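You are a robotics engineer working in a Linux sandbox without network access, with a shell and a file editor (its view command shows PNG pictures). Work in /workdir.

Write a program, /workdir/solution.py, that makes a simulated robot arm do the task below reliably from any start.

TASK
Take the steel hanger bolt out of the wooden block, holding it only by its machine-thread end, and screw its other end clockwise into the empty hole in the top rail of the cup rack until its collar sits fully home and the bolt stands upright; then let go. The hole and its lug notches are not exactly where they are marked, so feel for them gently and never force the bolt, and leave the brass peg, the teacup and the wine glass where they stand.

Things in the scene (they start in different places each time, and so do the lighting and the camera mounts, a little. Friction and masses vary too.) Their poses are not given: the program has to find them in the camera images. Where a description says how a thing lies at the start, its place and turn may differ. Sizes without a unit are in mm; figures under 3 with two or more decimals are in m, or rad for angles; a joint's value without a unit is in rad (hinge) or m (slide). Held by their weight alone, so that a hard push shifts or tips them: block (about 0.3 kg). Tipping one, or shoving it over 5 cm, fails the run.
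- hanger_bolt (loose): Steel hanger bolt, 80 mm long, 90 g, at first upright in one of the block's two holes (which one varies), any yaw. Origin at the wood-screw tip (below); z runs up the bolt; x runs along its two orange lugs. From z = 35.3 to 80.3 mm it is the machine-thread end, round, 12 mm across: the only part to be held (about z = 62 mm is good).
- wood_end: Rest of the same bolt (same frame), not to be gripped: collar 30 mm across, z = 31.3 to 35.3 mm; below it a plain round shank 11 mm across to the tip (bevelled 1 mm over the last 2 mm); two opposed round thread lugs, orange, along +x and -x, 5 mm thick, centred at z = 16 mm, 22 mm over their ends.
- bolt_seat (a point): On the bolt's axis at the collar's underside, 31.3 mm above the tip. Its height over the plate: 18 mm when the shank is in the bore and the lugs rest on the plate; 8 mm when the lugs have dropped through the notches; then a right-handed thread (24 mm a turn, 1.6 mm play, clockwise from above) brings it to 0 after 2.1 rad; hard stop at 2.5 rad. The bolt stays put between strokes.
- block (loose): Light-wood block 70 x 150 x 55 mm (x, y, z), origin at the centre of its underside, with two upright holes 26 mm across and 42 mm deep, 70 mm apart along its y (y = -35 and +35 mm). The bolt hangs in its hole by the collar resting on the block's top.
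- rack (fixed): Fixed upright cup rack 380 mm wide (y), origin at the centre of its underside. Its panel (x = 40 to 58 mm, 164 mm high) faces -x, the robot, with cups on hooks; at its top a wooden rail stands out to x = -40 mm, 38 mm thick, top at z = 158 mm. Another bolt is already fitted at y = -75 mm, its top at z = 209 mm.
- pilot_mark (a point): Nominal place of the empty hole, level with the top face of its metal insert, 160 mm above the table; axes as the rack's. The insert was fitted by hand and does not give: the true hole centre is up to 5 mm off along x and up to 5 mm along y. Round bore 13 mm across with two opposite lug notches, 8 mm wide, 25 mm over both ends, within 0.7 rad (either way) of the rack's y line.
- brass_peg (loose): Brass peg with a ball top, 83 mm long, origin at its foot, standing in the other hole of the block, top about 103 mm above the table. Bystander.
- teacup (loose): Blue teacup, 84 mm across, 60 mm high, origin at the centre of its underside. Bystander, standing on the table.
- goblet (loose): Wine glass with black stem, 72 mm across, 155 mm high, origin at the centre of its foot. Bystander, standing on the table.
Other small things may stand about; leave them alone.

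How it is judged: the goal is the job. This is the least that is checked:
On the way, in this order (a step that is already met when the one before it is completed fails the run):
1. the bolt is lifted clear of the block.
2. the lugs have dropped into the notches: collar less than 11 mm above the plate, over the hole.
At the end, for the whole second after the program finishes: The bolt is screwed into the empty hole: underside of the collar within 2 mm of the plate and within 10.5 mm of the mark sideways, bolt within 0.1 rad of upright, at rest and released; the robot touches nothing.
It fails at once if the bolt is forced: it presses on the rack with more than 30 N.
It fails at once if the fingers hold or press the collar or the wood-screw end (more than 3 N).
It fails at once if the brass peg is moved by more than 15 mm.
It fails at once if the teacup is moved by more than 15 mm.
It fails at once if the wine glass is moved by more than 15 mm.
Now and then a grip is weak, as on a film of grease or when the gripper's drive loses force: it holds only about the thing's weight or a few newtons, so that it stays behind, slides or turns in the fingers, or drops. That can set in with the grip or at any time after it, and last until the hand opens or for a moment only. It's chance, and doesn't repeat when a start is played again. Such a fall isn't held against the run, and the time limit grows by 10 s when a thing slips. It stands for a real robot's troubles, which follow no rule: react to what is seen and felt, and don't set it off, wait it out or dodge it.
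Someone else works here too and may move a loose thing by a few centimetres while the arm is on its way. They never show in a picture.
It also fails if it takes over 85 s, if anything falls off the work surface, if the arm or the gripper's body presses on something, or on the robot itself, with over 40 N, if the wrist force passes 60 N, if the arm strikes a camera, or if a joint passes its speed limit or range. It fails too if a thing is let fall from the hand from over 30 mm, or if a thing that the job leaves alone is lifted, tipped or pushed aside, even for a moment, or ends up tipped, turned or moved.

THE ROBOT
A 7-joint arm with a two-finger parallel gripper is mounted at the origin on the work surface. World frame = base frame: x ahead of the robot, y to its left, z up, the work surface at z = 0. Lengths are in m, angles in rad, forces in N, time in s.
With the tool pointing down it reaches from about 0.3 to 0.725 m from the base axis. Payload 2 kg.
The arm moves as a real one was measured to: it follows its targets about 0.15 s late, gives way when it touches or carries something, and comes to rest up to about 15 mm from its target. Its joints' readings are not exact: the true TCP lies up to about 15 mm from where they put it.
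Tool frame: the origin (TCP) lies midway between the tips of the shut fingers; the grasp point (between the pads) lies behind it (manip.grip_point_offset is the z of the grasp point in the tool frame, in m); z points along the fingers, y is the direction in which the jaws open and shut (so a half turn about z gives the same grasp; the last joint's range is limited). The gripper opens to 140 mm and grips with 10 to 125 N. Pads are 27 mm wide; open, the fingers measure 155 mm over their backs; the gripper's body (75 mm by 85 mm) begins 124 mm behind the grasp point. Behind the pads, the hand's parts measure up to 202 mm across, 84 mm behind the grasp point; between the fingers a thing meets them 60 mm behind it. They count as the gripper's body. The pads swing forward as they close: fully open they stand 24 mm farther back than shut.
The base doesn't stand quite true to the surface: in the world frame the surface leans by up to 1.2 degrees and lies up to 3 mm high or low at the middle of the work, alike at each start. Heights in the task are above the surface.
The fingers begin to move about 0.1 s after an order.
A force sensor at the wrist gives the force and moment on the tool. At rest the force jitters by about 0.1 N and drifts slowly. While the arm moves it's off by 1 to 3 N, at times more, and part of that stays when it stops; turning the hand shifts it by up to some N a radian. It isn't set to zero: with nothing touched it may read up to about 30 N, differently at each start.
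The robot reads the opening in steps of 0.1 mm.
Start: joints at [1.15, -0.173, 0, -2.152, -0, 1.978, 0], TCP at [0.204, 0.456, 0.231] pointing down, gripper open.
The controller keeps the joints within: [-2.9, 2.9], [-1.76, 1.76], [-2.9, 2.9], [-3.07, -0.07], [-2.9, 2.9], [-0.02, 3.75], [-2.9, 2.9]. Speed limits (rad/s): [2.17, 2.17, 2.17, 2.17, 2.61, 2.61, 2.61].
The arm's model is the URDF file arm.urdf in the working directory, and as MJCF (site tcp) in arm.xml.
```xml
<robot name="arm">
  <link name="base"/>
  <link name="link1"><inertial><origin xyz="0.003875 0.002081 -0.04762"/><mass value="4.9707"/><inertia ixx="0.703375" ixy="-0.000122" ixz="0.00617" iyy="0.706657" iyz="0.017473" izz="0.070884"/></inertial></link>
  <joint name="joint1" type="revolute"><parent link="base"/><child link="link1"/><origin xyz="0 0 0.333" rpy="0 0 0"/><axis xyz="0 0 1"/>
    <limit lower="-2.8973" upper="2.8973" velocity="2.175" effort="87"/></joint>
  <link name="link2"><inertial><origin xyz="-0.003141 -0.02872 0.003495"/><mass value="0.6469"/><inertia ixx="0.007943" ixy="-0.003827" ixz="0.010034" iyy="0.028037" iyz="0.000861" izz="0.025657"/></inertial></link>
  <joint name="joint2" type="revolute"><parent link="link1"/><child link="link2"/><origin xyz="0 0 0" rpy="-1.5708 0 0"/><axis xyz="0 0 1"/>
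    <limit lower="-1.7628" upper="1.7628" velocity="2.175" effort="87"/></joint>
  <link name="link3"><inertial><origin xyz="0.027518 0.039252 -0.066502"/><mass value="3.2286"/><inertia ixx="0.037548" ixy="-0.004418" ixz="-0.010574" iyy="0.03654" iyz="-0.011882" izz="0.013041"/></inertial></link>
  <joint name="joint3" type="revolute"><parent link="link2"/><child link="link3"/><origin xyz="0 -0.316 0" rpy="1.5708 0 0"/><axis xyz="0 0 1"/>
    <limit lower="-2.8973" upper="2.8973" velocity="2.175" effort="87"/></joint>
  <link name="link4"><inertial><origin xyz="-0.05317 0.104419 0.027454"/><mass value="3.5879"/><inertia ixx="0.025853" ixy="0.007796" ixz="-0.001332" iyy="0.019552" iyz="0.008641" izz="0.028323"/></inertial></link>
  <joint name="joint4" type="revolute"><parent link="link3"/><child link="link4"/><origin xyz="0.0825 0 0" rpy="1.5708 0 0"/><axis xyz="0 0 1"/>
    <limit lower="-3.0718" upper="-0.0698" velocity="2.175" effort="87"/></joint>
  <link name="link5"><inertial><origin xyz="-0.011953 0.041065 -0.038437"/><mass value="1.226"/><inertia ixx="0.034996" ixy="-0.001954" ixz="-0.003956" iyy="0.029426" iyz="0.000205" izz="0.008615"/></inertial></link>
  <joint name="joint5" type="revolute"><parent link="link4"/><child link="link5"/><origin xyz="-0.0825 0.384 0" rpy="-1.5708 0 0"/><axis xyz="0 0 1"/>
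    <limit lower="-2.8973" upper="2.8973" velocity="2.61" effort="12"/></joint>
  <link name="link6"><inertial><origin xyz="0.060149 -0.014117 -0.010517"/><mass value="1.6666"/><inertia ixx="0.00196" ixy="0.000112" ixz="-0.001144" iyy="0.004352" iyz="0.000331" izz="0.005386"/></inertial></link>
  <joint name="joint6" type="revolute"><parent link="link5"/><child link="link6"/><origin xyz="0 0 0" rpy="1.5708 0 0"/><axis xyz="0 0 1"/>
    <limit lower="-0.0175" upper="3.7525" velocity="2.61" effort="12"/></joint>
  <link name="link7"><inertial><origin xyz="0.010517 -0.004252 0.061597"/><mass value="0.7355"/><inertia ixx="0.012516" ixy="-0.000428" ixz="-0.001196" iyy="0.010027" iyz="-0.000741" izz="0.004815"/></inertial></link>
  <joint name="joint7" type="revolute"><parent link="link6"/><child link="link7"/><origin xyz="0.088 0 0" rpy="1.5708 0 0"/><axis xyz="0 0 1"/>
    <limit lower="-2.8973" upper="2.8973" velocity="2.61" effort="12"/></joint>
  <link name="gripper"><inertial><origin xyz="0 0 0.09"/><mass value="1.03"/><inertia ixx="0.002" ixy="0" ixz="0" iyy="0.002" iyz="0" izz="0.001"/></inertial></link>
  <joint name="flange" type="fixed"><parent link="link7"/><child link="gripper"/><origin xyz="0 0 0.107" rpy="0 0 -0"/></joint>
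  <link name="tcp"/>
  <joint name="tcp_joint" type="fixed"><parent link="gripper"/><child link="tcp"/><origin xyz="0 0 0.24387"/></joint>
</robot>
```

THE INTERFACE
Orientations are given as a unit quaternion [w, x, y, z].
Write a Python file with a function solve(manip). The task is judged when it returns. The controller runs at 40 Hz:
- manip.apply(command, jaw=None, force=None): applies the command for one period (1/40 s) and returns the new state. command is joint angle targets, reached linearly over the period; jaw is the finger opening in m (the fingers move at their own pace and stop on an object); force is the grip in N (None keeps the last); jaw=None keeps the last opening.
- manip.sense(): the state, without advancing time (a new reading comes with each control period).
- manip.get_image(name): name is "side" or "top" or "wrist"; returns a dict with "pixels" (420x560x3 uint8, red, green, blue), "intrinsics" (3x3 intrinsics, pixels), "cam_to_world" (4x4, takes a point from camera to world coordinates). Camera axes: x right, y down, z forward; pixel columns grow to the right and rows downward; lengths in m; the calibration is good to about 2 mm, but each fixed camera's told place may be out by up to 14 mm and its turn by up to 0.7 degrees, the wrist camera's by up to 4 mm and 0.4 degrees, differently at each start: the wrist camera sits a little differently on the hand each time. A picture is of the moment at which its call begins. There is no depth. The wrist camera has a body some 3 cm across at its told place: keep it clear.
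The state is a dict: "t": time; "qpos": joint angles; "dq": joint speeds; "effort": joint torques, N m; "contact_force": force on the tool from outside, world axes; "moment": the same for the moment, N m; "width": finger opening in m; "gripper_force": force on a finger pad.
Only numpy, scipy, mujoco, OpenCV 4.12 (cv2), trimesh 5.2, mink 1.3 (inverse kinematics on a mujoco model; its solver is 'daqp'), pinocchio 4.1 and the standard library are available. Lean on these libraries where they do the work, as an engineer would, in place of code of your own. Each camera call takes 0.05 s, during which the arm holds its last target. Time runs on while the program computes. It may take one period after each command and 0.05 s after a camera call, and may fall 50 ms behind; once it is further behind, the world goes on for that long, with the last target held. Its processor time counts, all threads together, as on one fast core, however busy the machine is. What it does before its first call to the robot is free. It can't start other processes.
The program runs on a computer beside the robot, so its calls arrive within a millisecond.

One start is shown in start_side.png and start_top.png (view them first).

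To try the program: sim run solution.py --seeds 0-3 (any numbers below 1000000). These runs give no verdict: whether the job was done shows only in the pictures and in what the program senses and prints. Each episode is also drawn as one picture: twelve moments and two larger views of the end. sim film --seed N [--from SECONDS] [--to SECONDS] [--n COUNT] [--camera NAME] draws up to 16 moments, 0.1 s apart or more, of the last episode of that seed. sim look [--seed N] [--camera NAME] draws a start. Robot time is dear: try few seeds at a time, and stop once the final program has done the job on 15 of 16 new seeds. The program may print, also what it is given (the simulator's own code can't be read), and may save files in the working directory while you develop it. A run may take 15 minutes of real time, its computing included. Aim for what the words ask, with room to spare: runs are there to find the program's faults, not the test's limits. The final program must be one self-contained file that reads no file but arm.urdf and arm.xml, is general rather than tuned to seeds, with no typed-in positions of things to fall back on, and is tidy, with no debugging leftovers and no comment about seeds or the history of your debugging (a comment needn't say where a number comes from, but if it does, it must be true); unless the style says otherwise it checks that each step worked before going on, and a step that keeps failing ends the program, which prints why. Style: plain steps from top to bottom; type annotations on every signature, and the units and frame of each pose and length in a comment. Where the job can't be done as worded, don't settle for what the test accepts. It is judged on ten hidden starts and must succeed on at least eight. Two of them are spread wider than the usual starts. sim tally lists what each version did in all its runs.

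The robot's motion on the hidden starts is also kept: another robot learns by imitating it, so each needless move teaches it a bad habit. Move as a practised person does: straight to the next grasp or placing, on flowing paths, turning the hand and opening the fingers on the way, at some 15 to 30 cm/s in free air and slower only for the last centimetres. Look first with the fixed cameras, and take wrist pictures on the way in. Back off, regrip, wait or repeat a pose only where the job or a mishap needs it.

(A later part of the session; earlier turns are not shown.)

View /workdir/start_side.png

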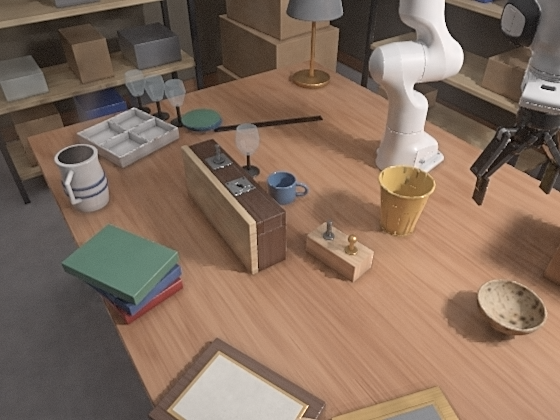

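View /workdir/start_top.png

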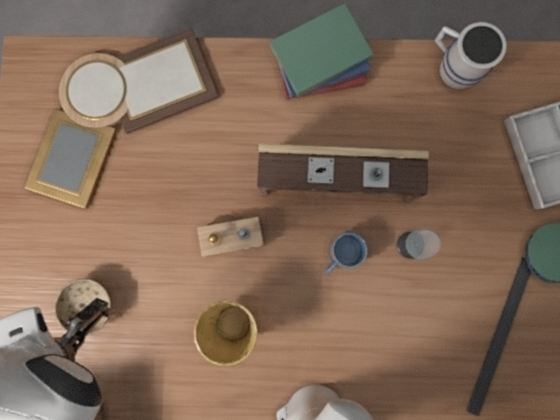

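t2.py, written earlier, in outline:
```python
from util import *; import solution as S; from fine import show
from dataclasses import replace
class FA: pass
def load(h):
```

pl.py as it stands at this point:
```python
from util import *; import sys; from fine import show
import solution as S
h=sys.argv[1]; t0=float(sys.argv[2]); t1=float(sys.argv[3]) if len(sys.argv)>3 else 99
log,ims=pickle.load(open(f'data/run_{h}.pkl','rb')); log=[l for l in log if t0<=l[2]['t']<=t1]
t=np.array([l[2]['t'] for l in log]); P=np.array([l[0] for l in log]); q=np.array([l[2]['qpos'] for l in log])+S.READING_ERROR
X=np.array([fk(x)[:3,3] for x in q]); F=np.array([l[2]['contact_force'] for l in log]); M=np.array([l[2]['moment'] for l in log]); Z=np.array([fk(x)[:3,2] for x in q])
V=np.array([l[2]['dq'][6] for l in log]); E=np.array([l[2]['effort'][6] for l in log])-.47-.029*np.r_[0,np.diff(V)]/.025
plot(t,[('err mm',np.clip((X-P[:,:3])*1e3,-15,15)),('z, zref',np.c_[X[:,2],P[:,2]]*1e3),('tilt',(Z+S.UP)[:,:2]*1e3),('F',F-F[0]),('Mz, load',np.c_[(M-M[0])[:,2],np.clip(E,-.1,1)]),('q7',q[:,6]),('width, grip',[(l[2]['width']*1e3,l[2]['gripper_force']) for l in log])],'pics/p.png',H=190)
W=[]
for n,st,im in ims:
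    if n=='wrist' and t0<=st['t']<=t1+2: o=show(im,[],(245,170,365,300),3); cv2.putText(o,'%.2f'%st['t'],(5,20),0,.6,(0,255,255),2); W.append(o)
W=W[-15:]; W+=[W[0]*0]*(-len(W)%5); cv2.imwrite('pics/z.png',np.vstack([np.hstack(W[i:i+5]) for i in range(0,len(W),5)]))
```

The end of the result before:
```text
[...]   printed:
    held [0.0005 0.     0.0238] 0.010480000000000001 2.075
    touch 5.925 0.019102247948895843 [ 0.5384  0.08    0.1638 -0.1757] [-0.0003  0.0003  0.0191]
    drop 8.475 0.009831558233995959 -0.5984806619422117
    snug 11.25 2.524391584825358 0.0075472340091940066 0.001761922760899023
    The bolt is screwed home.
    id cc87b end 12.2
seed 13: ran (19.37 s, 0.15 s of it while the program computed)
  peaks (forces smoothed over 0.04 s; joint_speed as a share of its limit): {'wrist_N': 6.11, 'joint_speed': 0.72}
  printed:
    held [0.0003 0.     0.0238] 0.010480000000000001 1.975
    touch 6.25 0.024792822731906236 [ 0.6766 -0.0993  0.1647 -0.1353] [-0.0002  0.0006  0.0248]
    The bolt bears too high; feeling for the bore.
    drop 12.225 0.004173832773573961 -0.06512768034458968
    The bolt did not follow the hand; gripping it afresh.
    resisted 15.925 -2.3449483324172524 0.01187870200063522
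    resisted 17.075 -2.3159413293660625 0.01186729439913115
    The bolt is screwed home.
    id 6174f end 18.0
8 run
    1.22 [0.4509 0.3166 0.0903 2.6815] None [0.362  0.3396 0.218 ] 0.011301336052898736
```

```bash
cd /workdir; awk '/^seed (8|9|13): /{p=1} p{print} /id /{p=0}' out.txt; cat > t5.py <<'E'
from t2 import *
rows=[]
for h in sys.argv[1:] if (sys:=__import__('sys')) else 0:
    mount,V,_=load(h); W=[]
    for t,v,st in V[1:-1][:14]:
        o=show({'pixels':v.pixels},[],(240,130,370,330),2); cv2.putText(o,'%.2f'%t,(5,20),0,.6,(0,255,255),2); W.append(o)
    W+=[W[0]*0]*(14-len(W)); rows+=[np.hstack(W[:7]),np.hstack(W[7:])]
cv2.imwrite('pics/z.png',np.vstack(rows))
E
python t5.py d0b87 6174f; cp pics/z.png pics/z1.png; python pl.py 6174f 1.5
```

View /workdir/pics/z1.png

View /workdir/pics/p.png

```text
seed 8: ran (13.24 s, 0.12 s of it while the program computed)
  peaks (forces smoothed over 0.04 s; joint_speed as a share of its limit): {'wrist_N': 6.15, 'joint_speed': 0.72}
  printed:
    1.02 [0.4591 0.3141 0.061  2.6808] [0.4464 0.2827 0.0613] [0.3028 0.3826 0.2269] 0.004584816870701203
    1.22 [0.4509 0.3166 0.0903 2.6815] None [0.362  0.3396 0.218 ] 0.011301336052898736
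    1.42 [0.4613 0.3149 0.0587 2.6782] [0.4466 0.2841 0.059 ] [0.4132 0.3075 0.1852] 0.01133040961752717
    1.62 [0.4611 0.3152 0.0588 2.6763] [0.4463 0.2846 0.0592] [0.4323 0.2898 0.1662] 0.0005758301497437449
    1.82 [0.4615 0.3153 0.0594 2.6752] [0.4466 0.2851 0.0597] [0.4447 0.2852 0.1375] 0.0006215258265041175
    2.02 [0.4615 0.3153 0.0594 2.6752] [0.4465 0.2848 0.0597] [0.4469 0.2853 0.1148] 0.00036168765623488785
    2.22 [0.4615 0.3153 0.0594 2.6752] [0.4467 0.285  0.0597] [0.4466 0.285  0.0906] 0.0002964510501403042
    held [0.0002 0.     0.0238] 0.010480000000000001 2.5167
    4.47 [ 0.5299 -0.0055  0.1651  0.1352] [0.5116 0.0635 0.2496]
    4.62 [ 0.5298 -0.0056  0.1645  0.1326] [0.5204 0.0323 0.2497]
    4.77 [ 0.5298 -0.0054  0.1642  0.1333] [0.5255 0.0129 0.2496]
    4.92 [ 0.5298 -0.0053  0.1641  0.1288] [0.5287 0.0006 0.2494]
    touch 6.2917 0.017870131797278525 [ 0.5299 -0.0052  0.1644  0.1263] [-0.0002  0.0005  0.0179]
    drop 8.0417 0.009850904015785526 -1.3065371145360274
    snug 10.9417 2.567528258125747 0.007446024180328284 0.000630021908888457
    The bolt is screwed home.
    id 22d7f end 11.8
seed 9: ran (13.66 s, 0.13 s of it while the program computed)
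  peaks (forces smoothed over 0.04 s; joint_speed as a share of its limit): {'wrist_N': 7.24, 'joint_speed': 0.54}
  printed:
    1.48 [0.4637 0.2131 0.0611 3.3226] [0.4708 0.1789 0.0612] [0.3858 0.2823 0.2268] 0.016846725214644788
    1.68 [0.4635 0.2131 0.0597 3.3217] [0.4702 0.1793 0.0598] [0.4289 0.2366 0.2171] 0.0006990523497565213
    1.88 [0.4638 0.214  0.0588 3.3219] [0.47   0.1803 0.0589] [0.4518 0.1973 0.1803] 0.0009863917853313656
    2.08 [0.4639 0.2145 0.0592 3.3194] [0.4696 0.1813 0.0593] [0.4666 0.1835 0.1406] 0.0011245987069895145
    2.28 [0.4639 0.2145 0.0592 3.3194] [0.4692 0.1815 0.0593] [0.4695 0.1808 0.1142] 0.00040836869235692444
    2.48 [0.4639 0.2145 0.0592 3.3194] [0.4694 0.182  0.0593] [0.4694 0.1813 0.0903] 0.0005414182091084636
    held [0.0001 0.     0.0239] 0.010480000000000001 2.7833
    4.66 [ 0.5838 -0.1891  0.1651  0.1273] [ 0.5628 -0.0797  0.2491]
    4.81 [ 0.5838 -0.1887  0.1656  0.1257] [ 0.5769 -0.1227  0.2492]
    4.96 [ 0.5838 -0.1885  0.1656  0.1253] [ 0.5797 -0.1581  0.2492]
    5.11 [ 0.5841 -0.1881  0.1659  0.1258] [ 0.5813 -0.1803  0.2504]
    touch 6.7583 0.01274554496585198 [ 0.5841 -0.1878  0.1656  0.1256] [0.0003 0.0001 0.0127]
    drop 8.6083 0.00962717313115328 -1.1628538229520529
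    snug 11.3583 2.5154677217675045 0.007083395111717719 -0.003907399052772055
    The bolt is screwed home.
    id d0b87 end 12.3
seed 13: ran (19.37 s, 0.15 s of it while the program computed)
  peaks (forces smoothed over 0.04 s; joint_speed as a share of its limit): {'wrist_N': 6.11, 'joint_speed': 0.72}
  printed:
    0.68 [ 0.3986  0.3434  0.0607 -0.0549] [0.4023 0.3787 0.0605] [0.228  0.4484 0.2271] 0.01683919357033901
    0.88 [ 0.3991  0.3436  0.061  -0.0535] [0.4019 0.3787 0.0608] [0.2872 0.4284 0.2164] 0.000369473826252001
    1.07 [ 0.3995  0.3442  0.0615 -0.0536] [0.4019 0.3797 0.0613] [0.3487 0.3965 0.1796] 0.0009324747135751141
    1.27 [ 0.4001  0.3446  0.0615 -0.0522] [0.402  0.3804 0.0613] [0.391  0.3829 0.1416] 0.0007509675880845016
    1.48 [ 0.4001  0.3446  0.0615 -0.0522] [0.4021 0.3807 0.0613] [0.4018 0.3803 0.1164] 0.00028161170667619176
    1.68 [ 0.4001  0.3446  0.0615 -0.0522] [0.4022 0.3809 0.0613] [0.4022 0.3809 0.0919] 0.0002583136756586219
    held [0.0003 0.     0.0238] 0.010480000000000001 1.975
    4.67 [ 0.6761 -0.0995  0.1651 -0.1328] [ 0.6552 -0.0325  0.2495]
    4.83 [ 0.6763 -0.0994  0.1651 -0.1322] [ 0.6703 -0.058   0.2495]
    4.97 [ 0.6765 -0.0993  0.1649 -0.1336] [ 0.6733 -0.0814  0.2494]
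    5.12 [ 0.6766 -0.0993  0.1648 -0.1324] [ 0.6745 -0.0954  0.2502]
    touch 6.25 0.024792822731906236 [ 0.6766 -0.0993  0.1647 -0.1353] [-0.0002  0.0006  0.0248]
    The bolt bears too high; feeling for the bore.
    drop 12.225 0.004173832773573961 -0.06512768034458968
    The bolt did not follow the hand; gripping it afresh.
```

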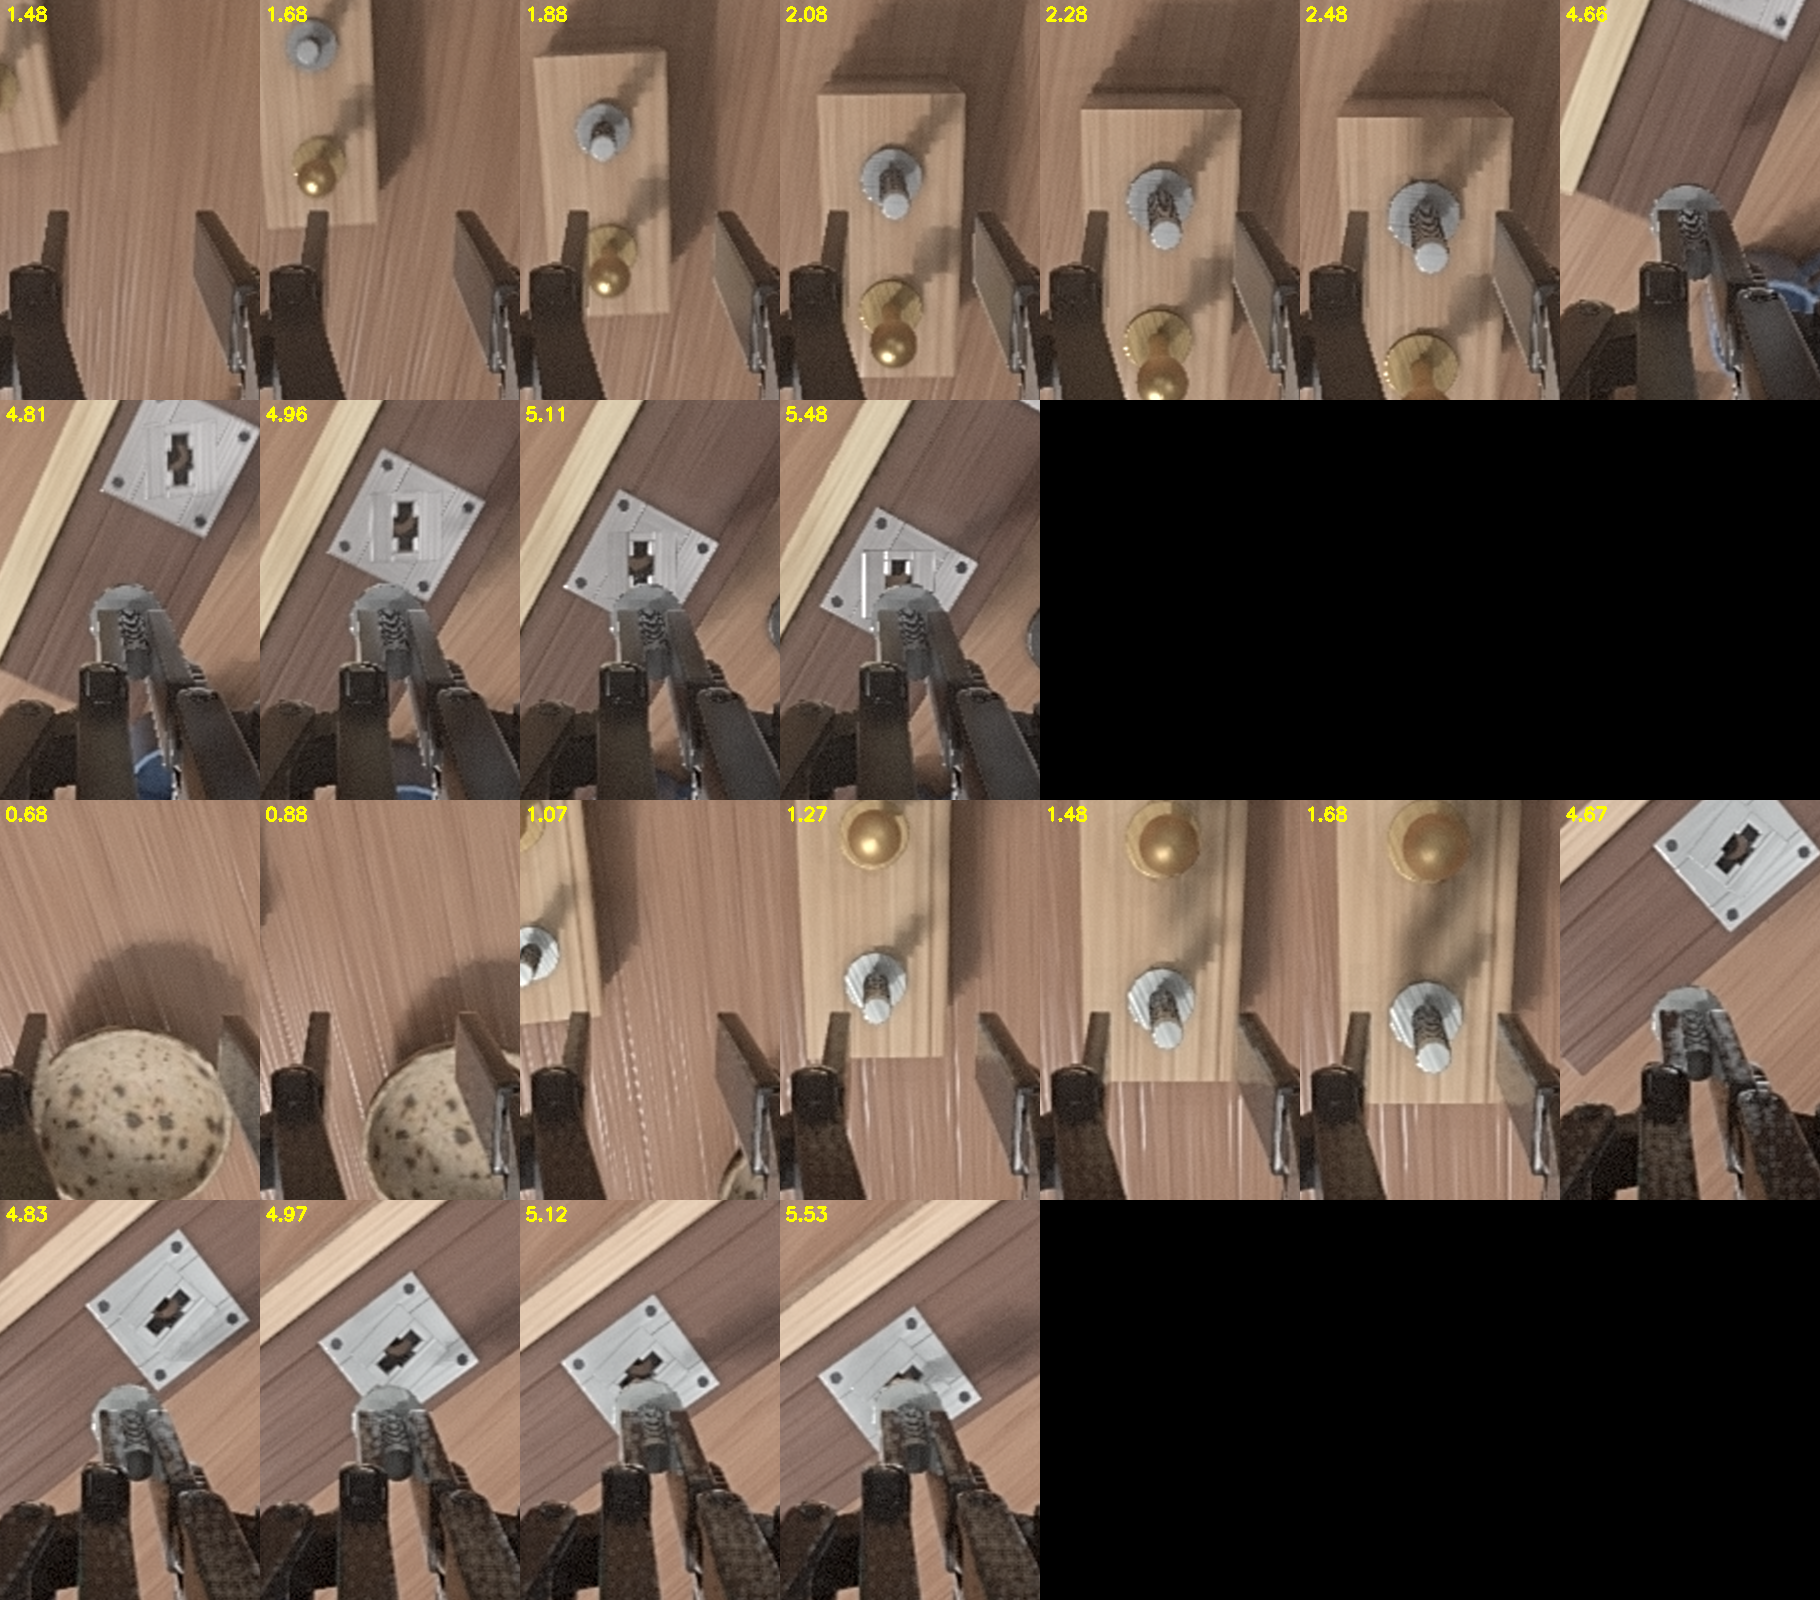

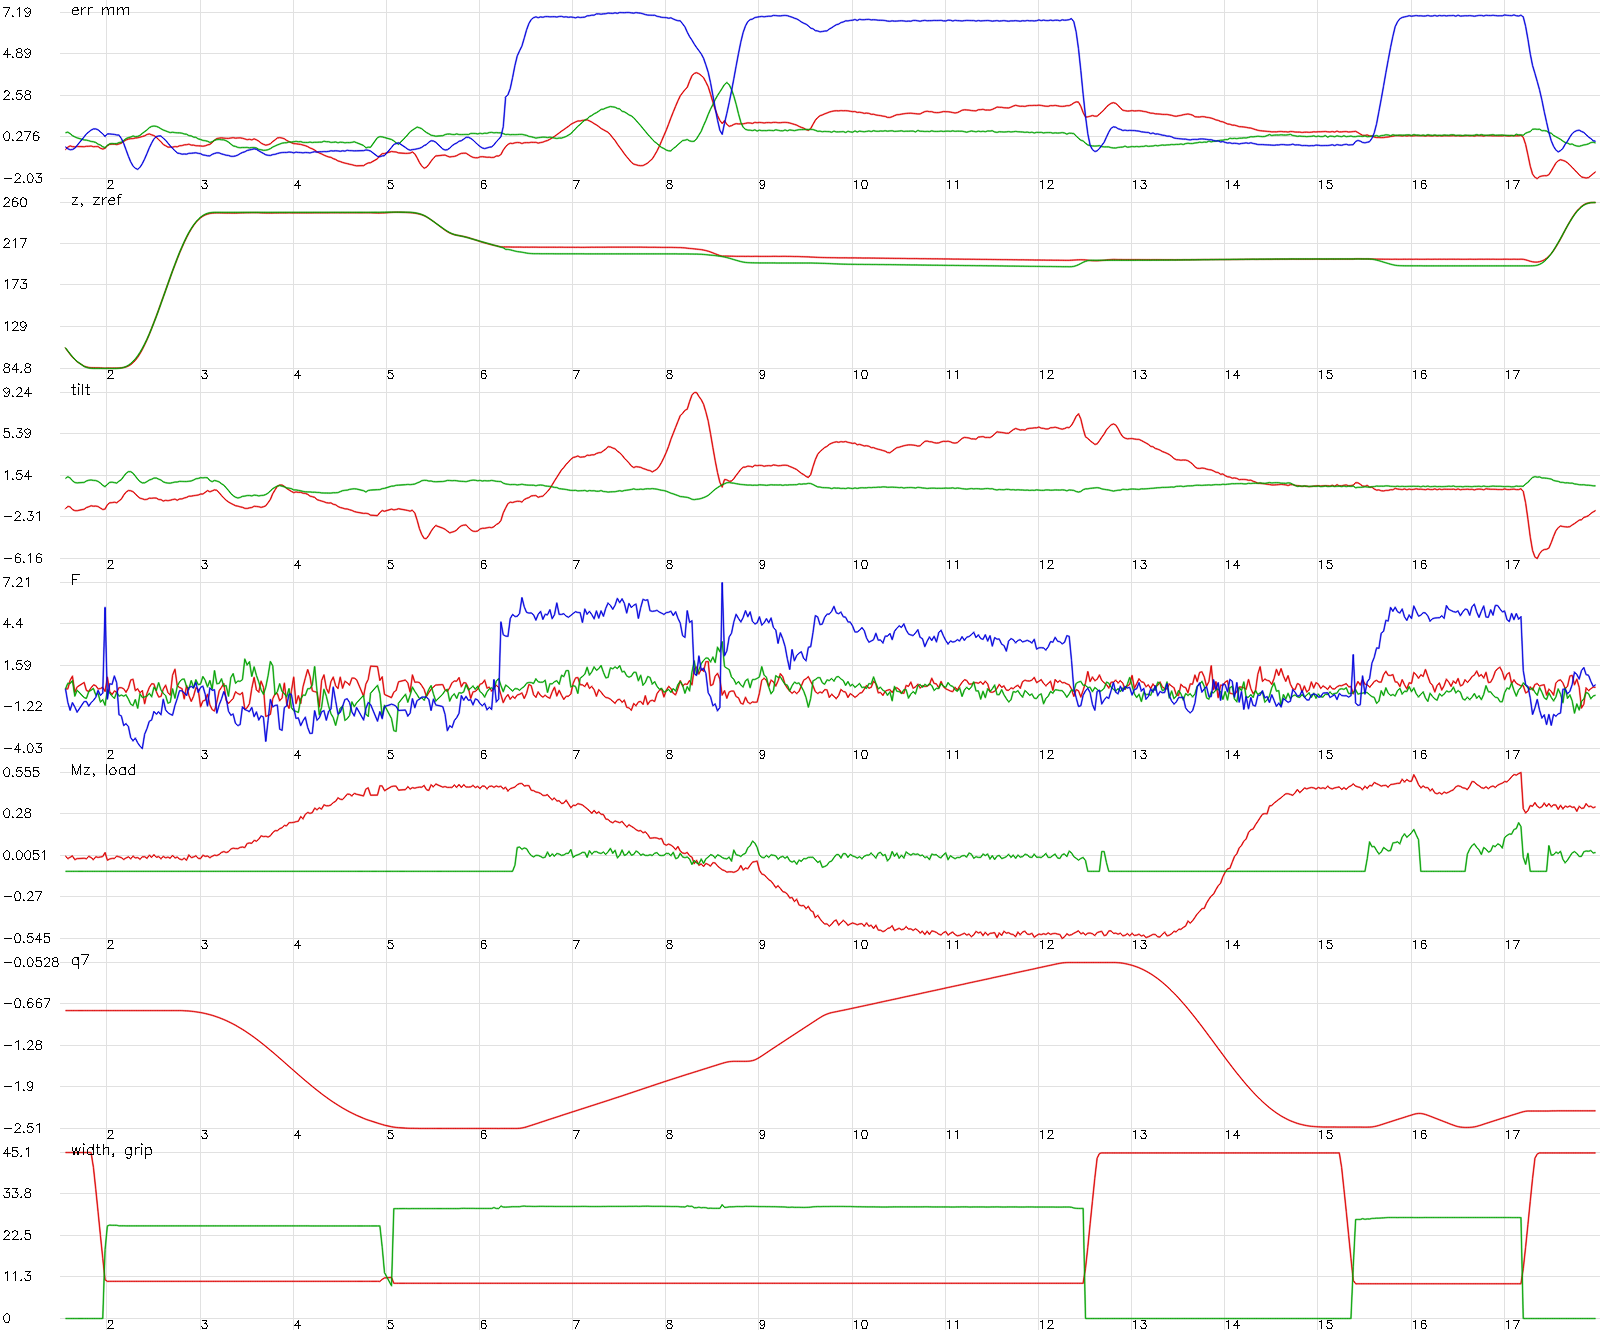

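```bash
cd /workdir; python pl.py d0b87 2.5; sim film --seed 13 --from 12.2 --to 18.2 --n 16 --camera wrist; cat > fin.py <<'E'
from t2 import *; import sys
W=[];Z=[]
for h in sys.argv[1:]:
    log,ims=pickle.load(open(f'data/run_{h}.pkl','rb')); _,st,im=ims[-1]; c=S.View(im['pixels'],im['intrinsics'],im['cam_to_world']).project(fk(st['qpos'])[:3,3]-[0,0,.06])
    o=show(im,[],(int(c[0])-50,int(c[1])-45,int(c[0])+25,int(c[1])+30),5); cv2.putText(o,h,(5,20),0,.6,(0,255,255),2); W.append(np.vstack([o,show(ims[-2][2],[],(262,175,337,250),5)]))
W+=[W[0]*0]*(-len(W)%5); cv2.imwrite('pics/z.png',np.vstack([np.hstack(W[i:i+5]) for i in range(0,len(W),5)]))
E
python fin.py 6174f d0b87 ada29 b6adc cc87b
```

View /workdir/pics/p.png

View /workdir/pics/z.png

```text
picture: /workdir/pics/part_0_13.png
```

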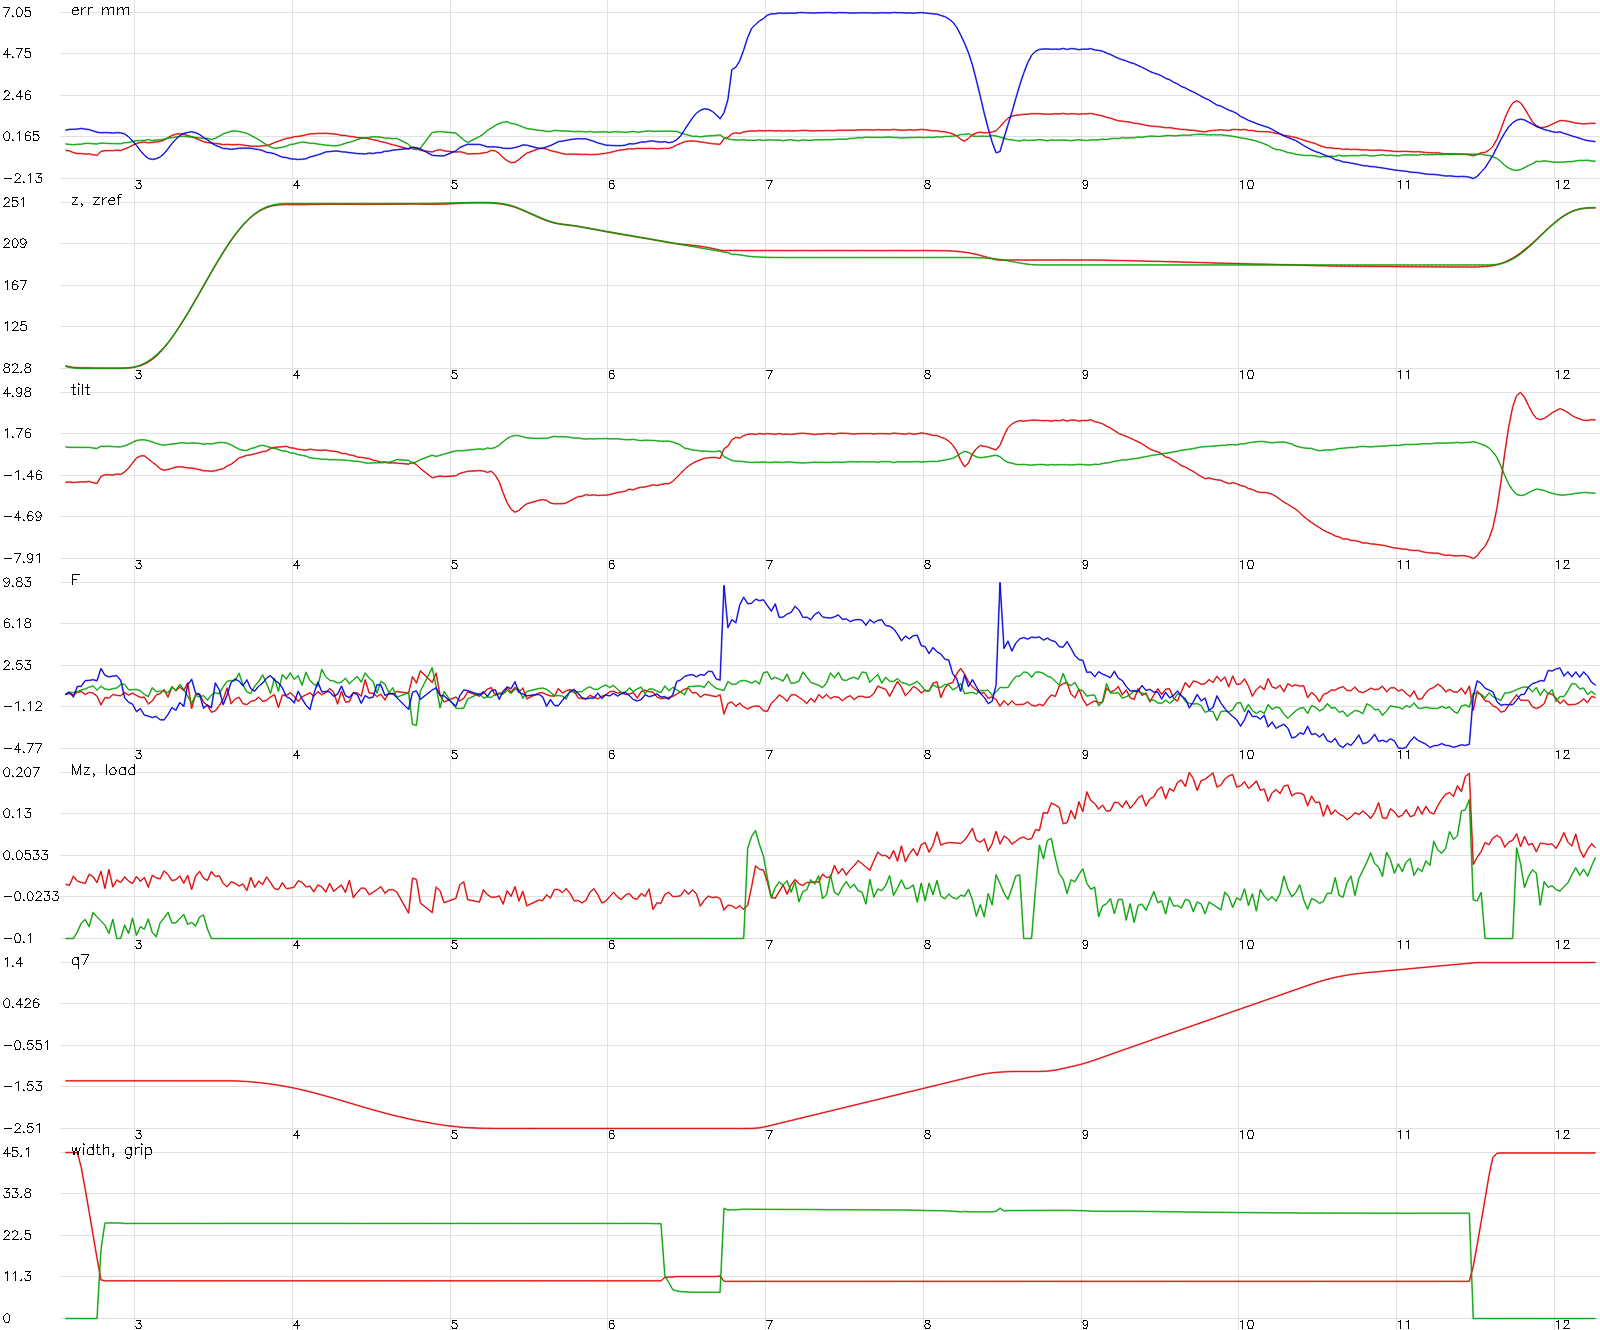

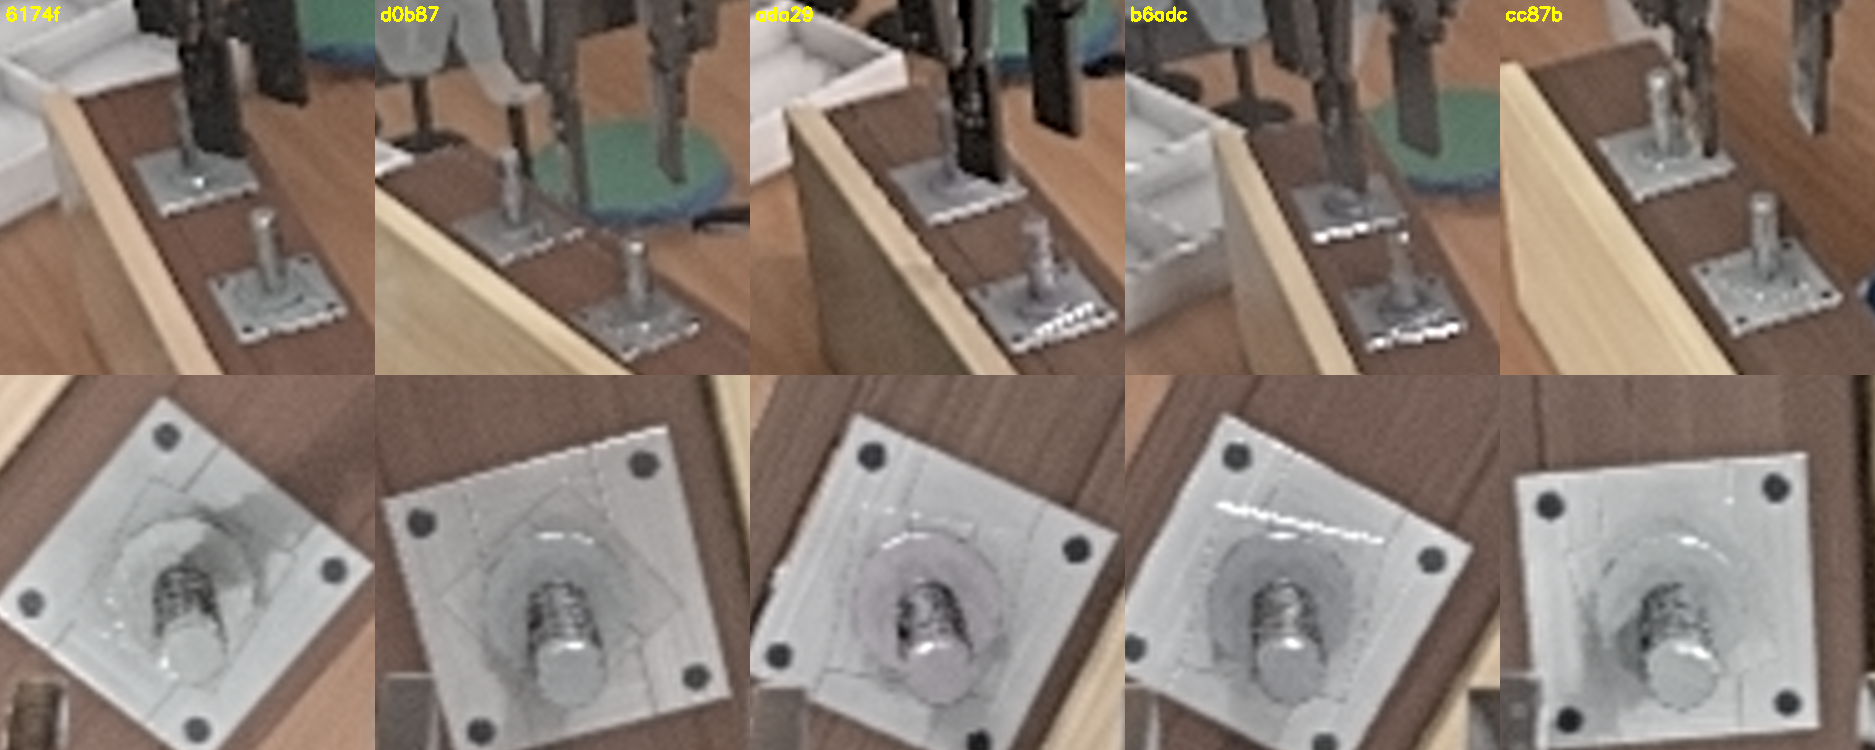

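View /workdir/pics/part_0_13.png

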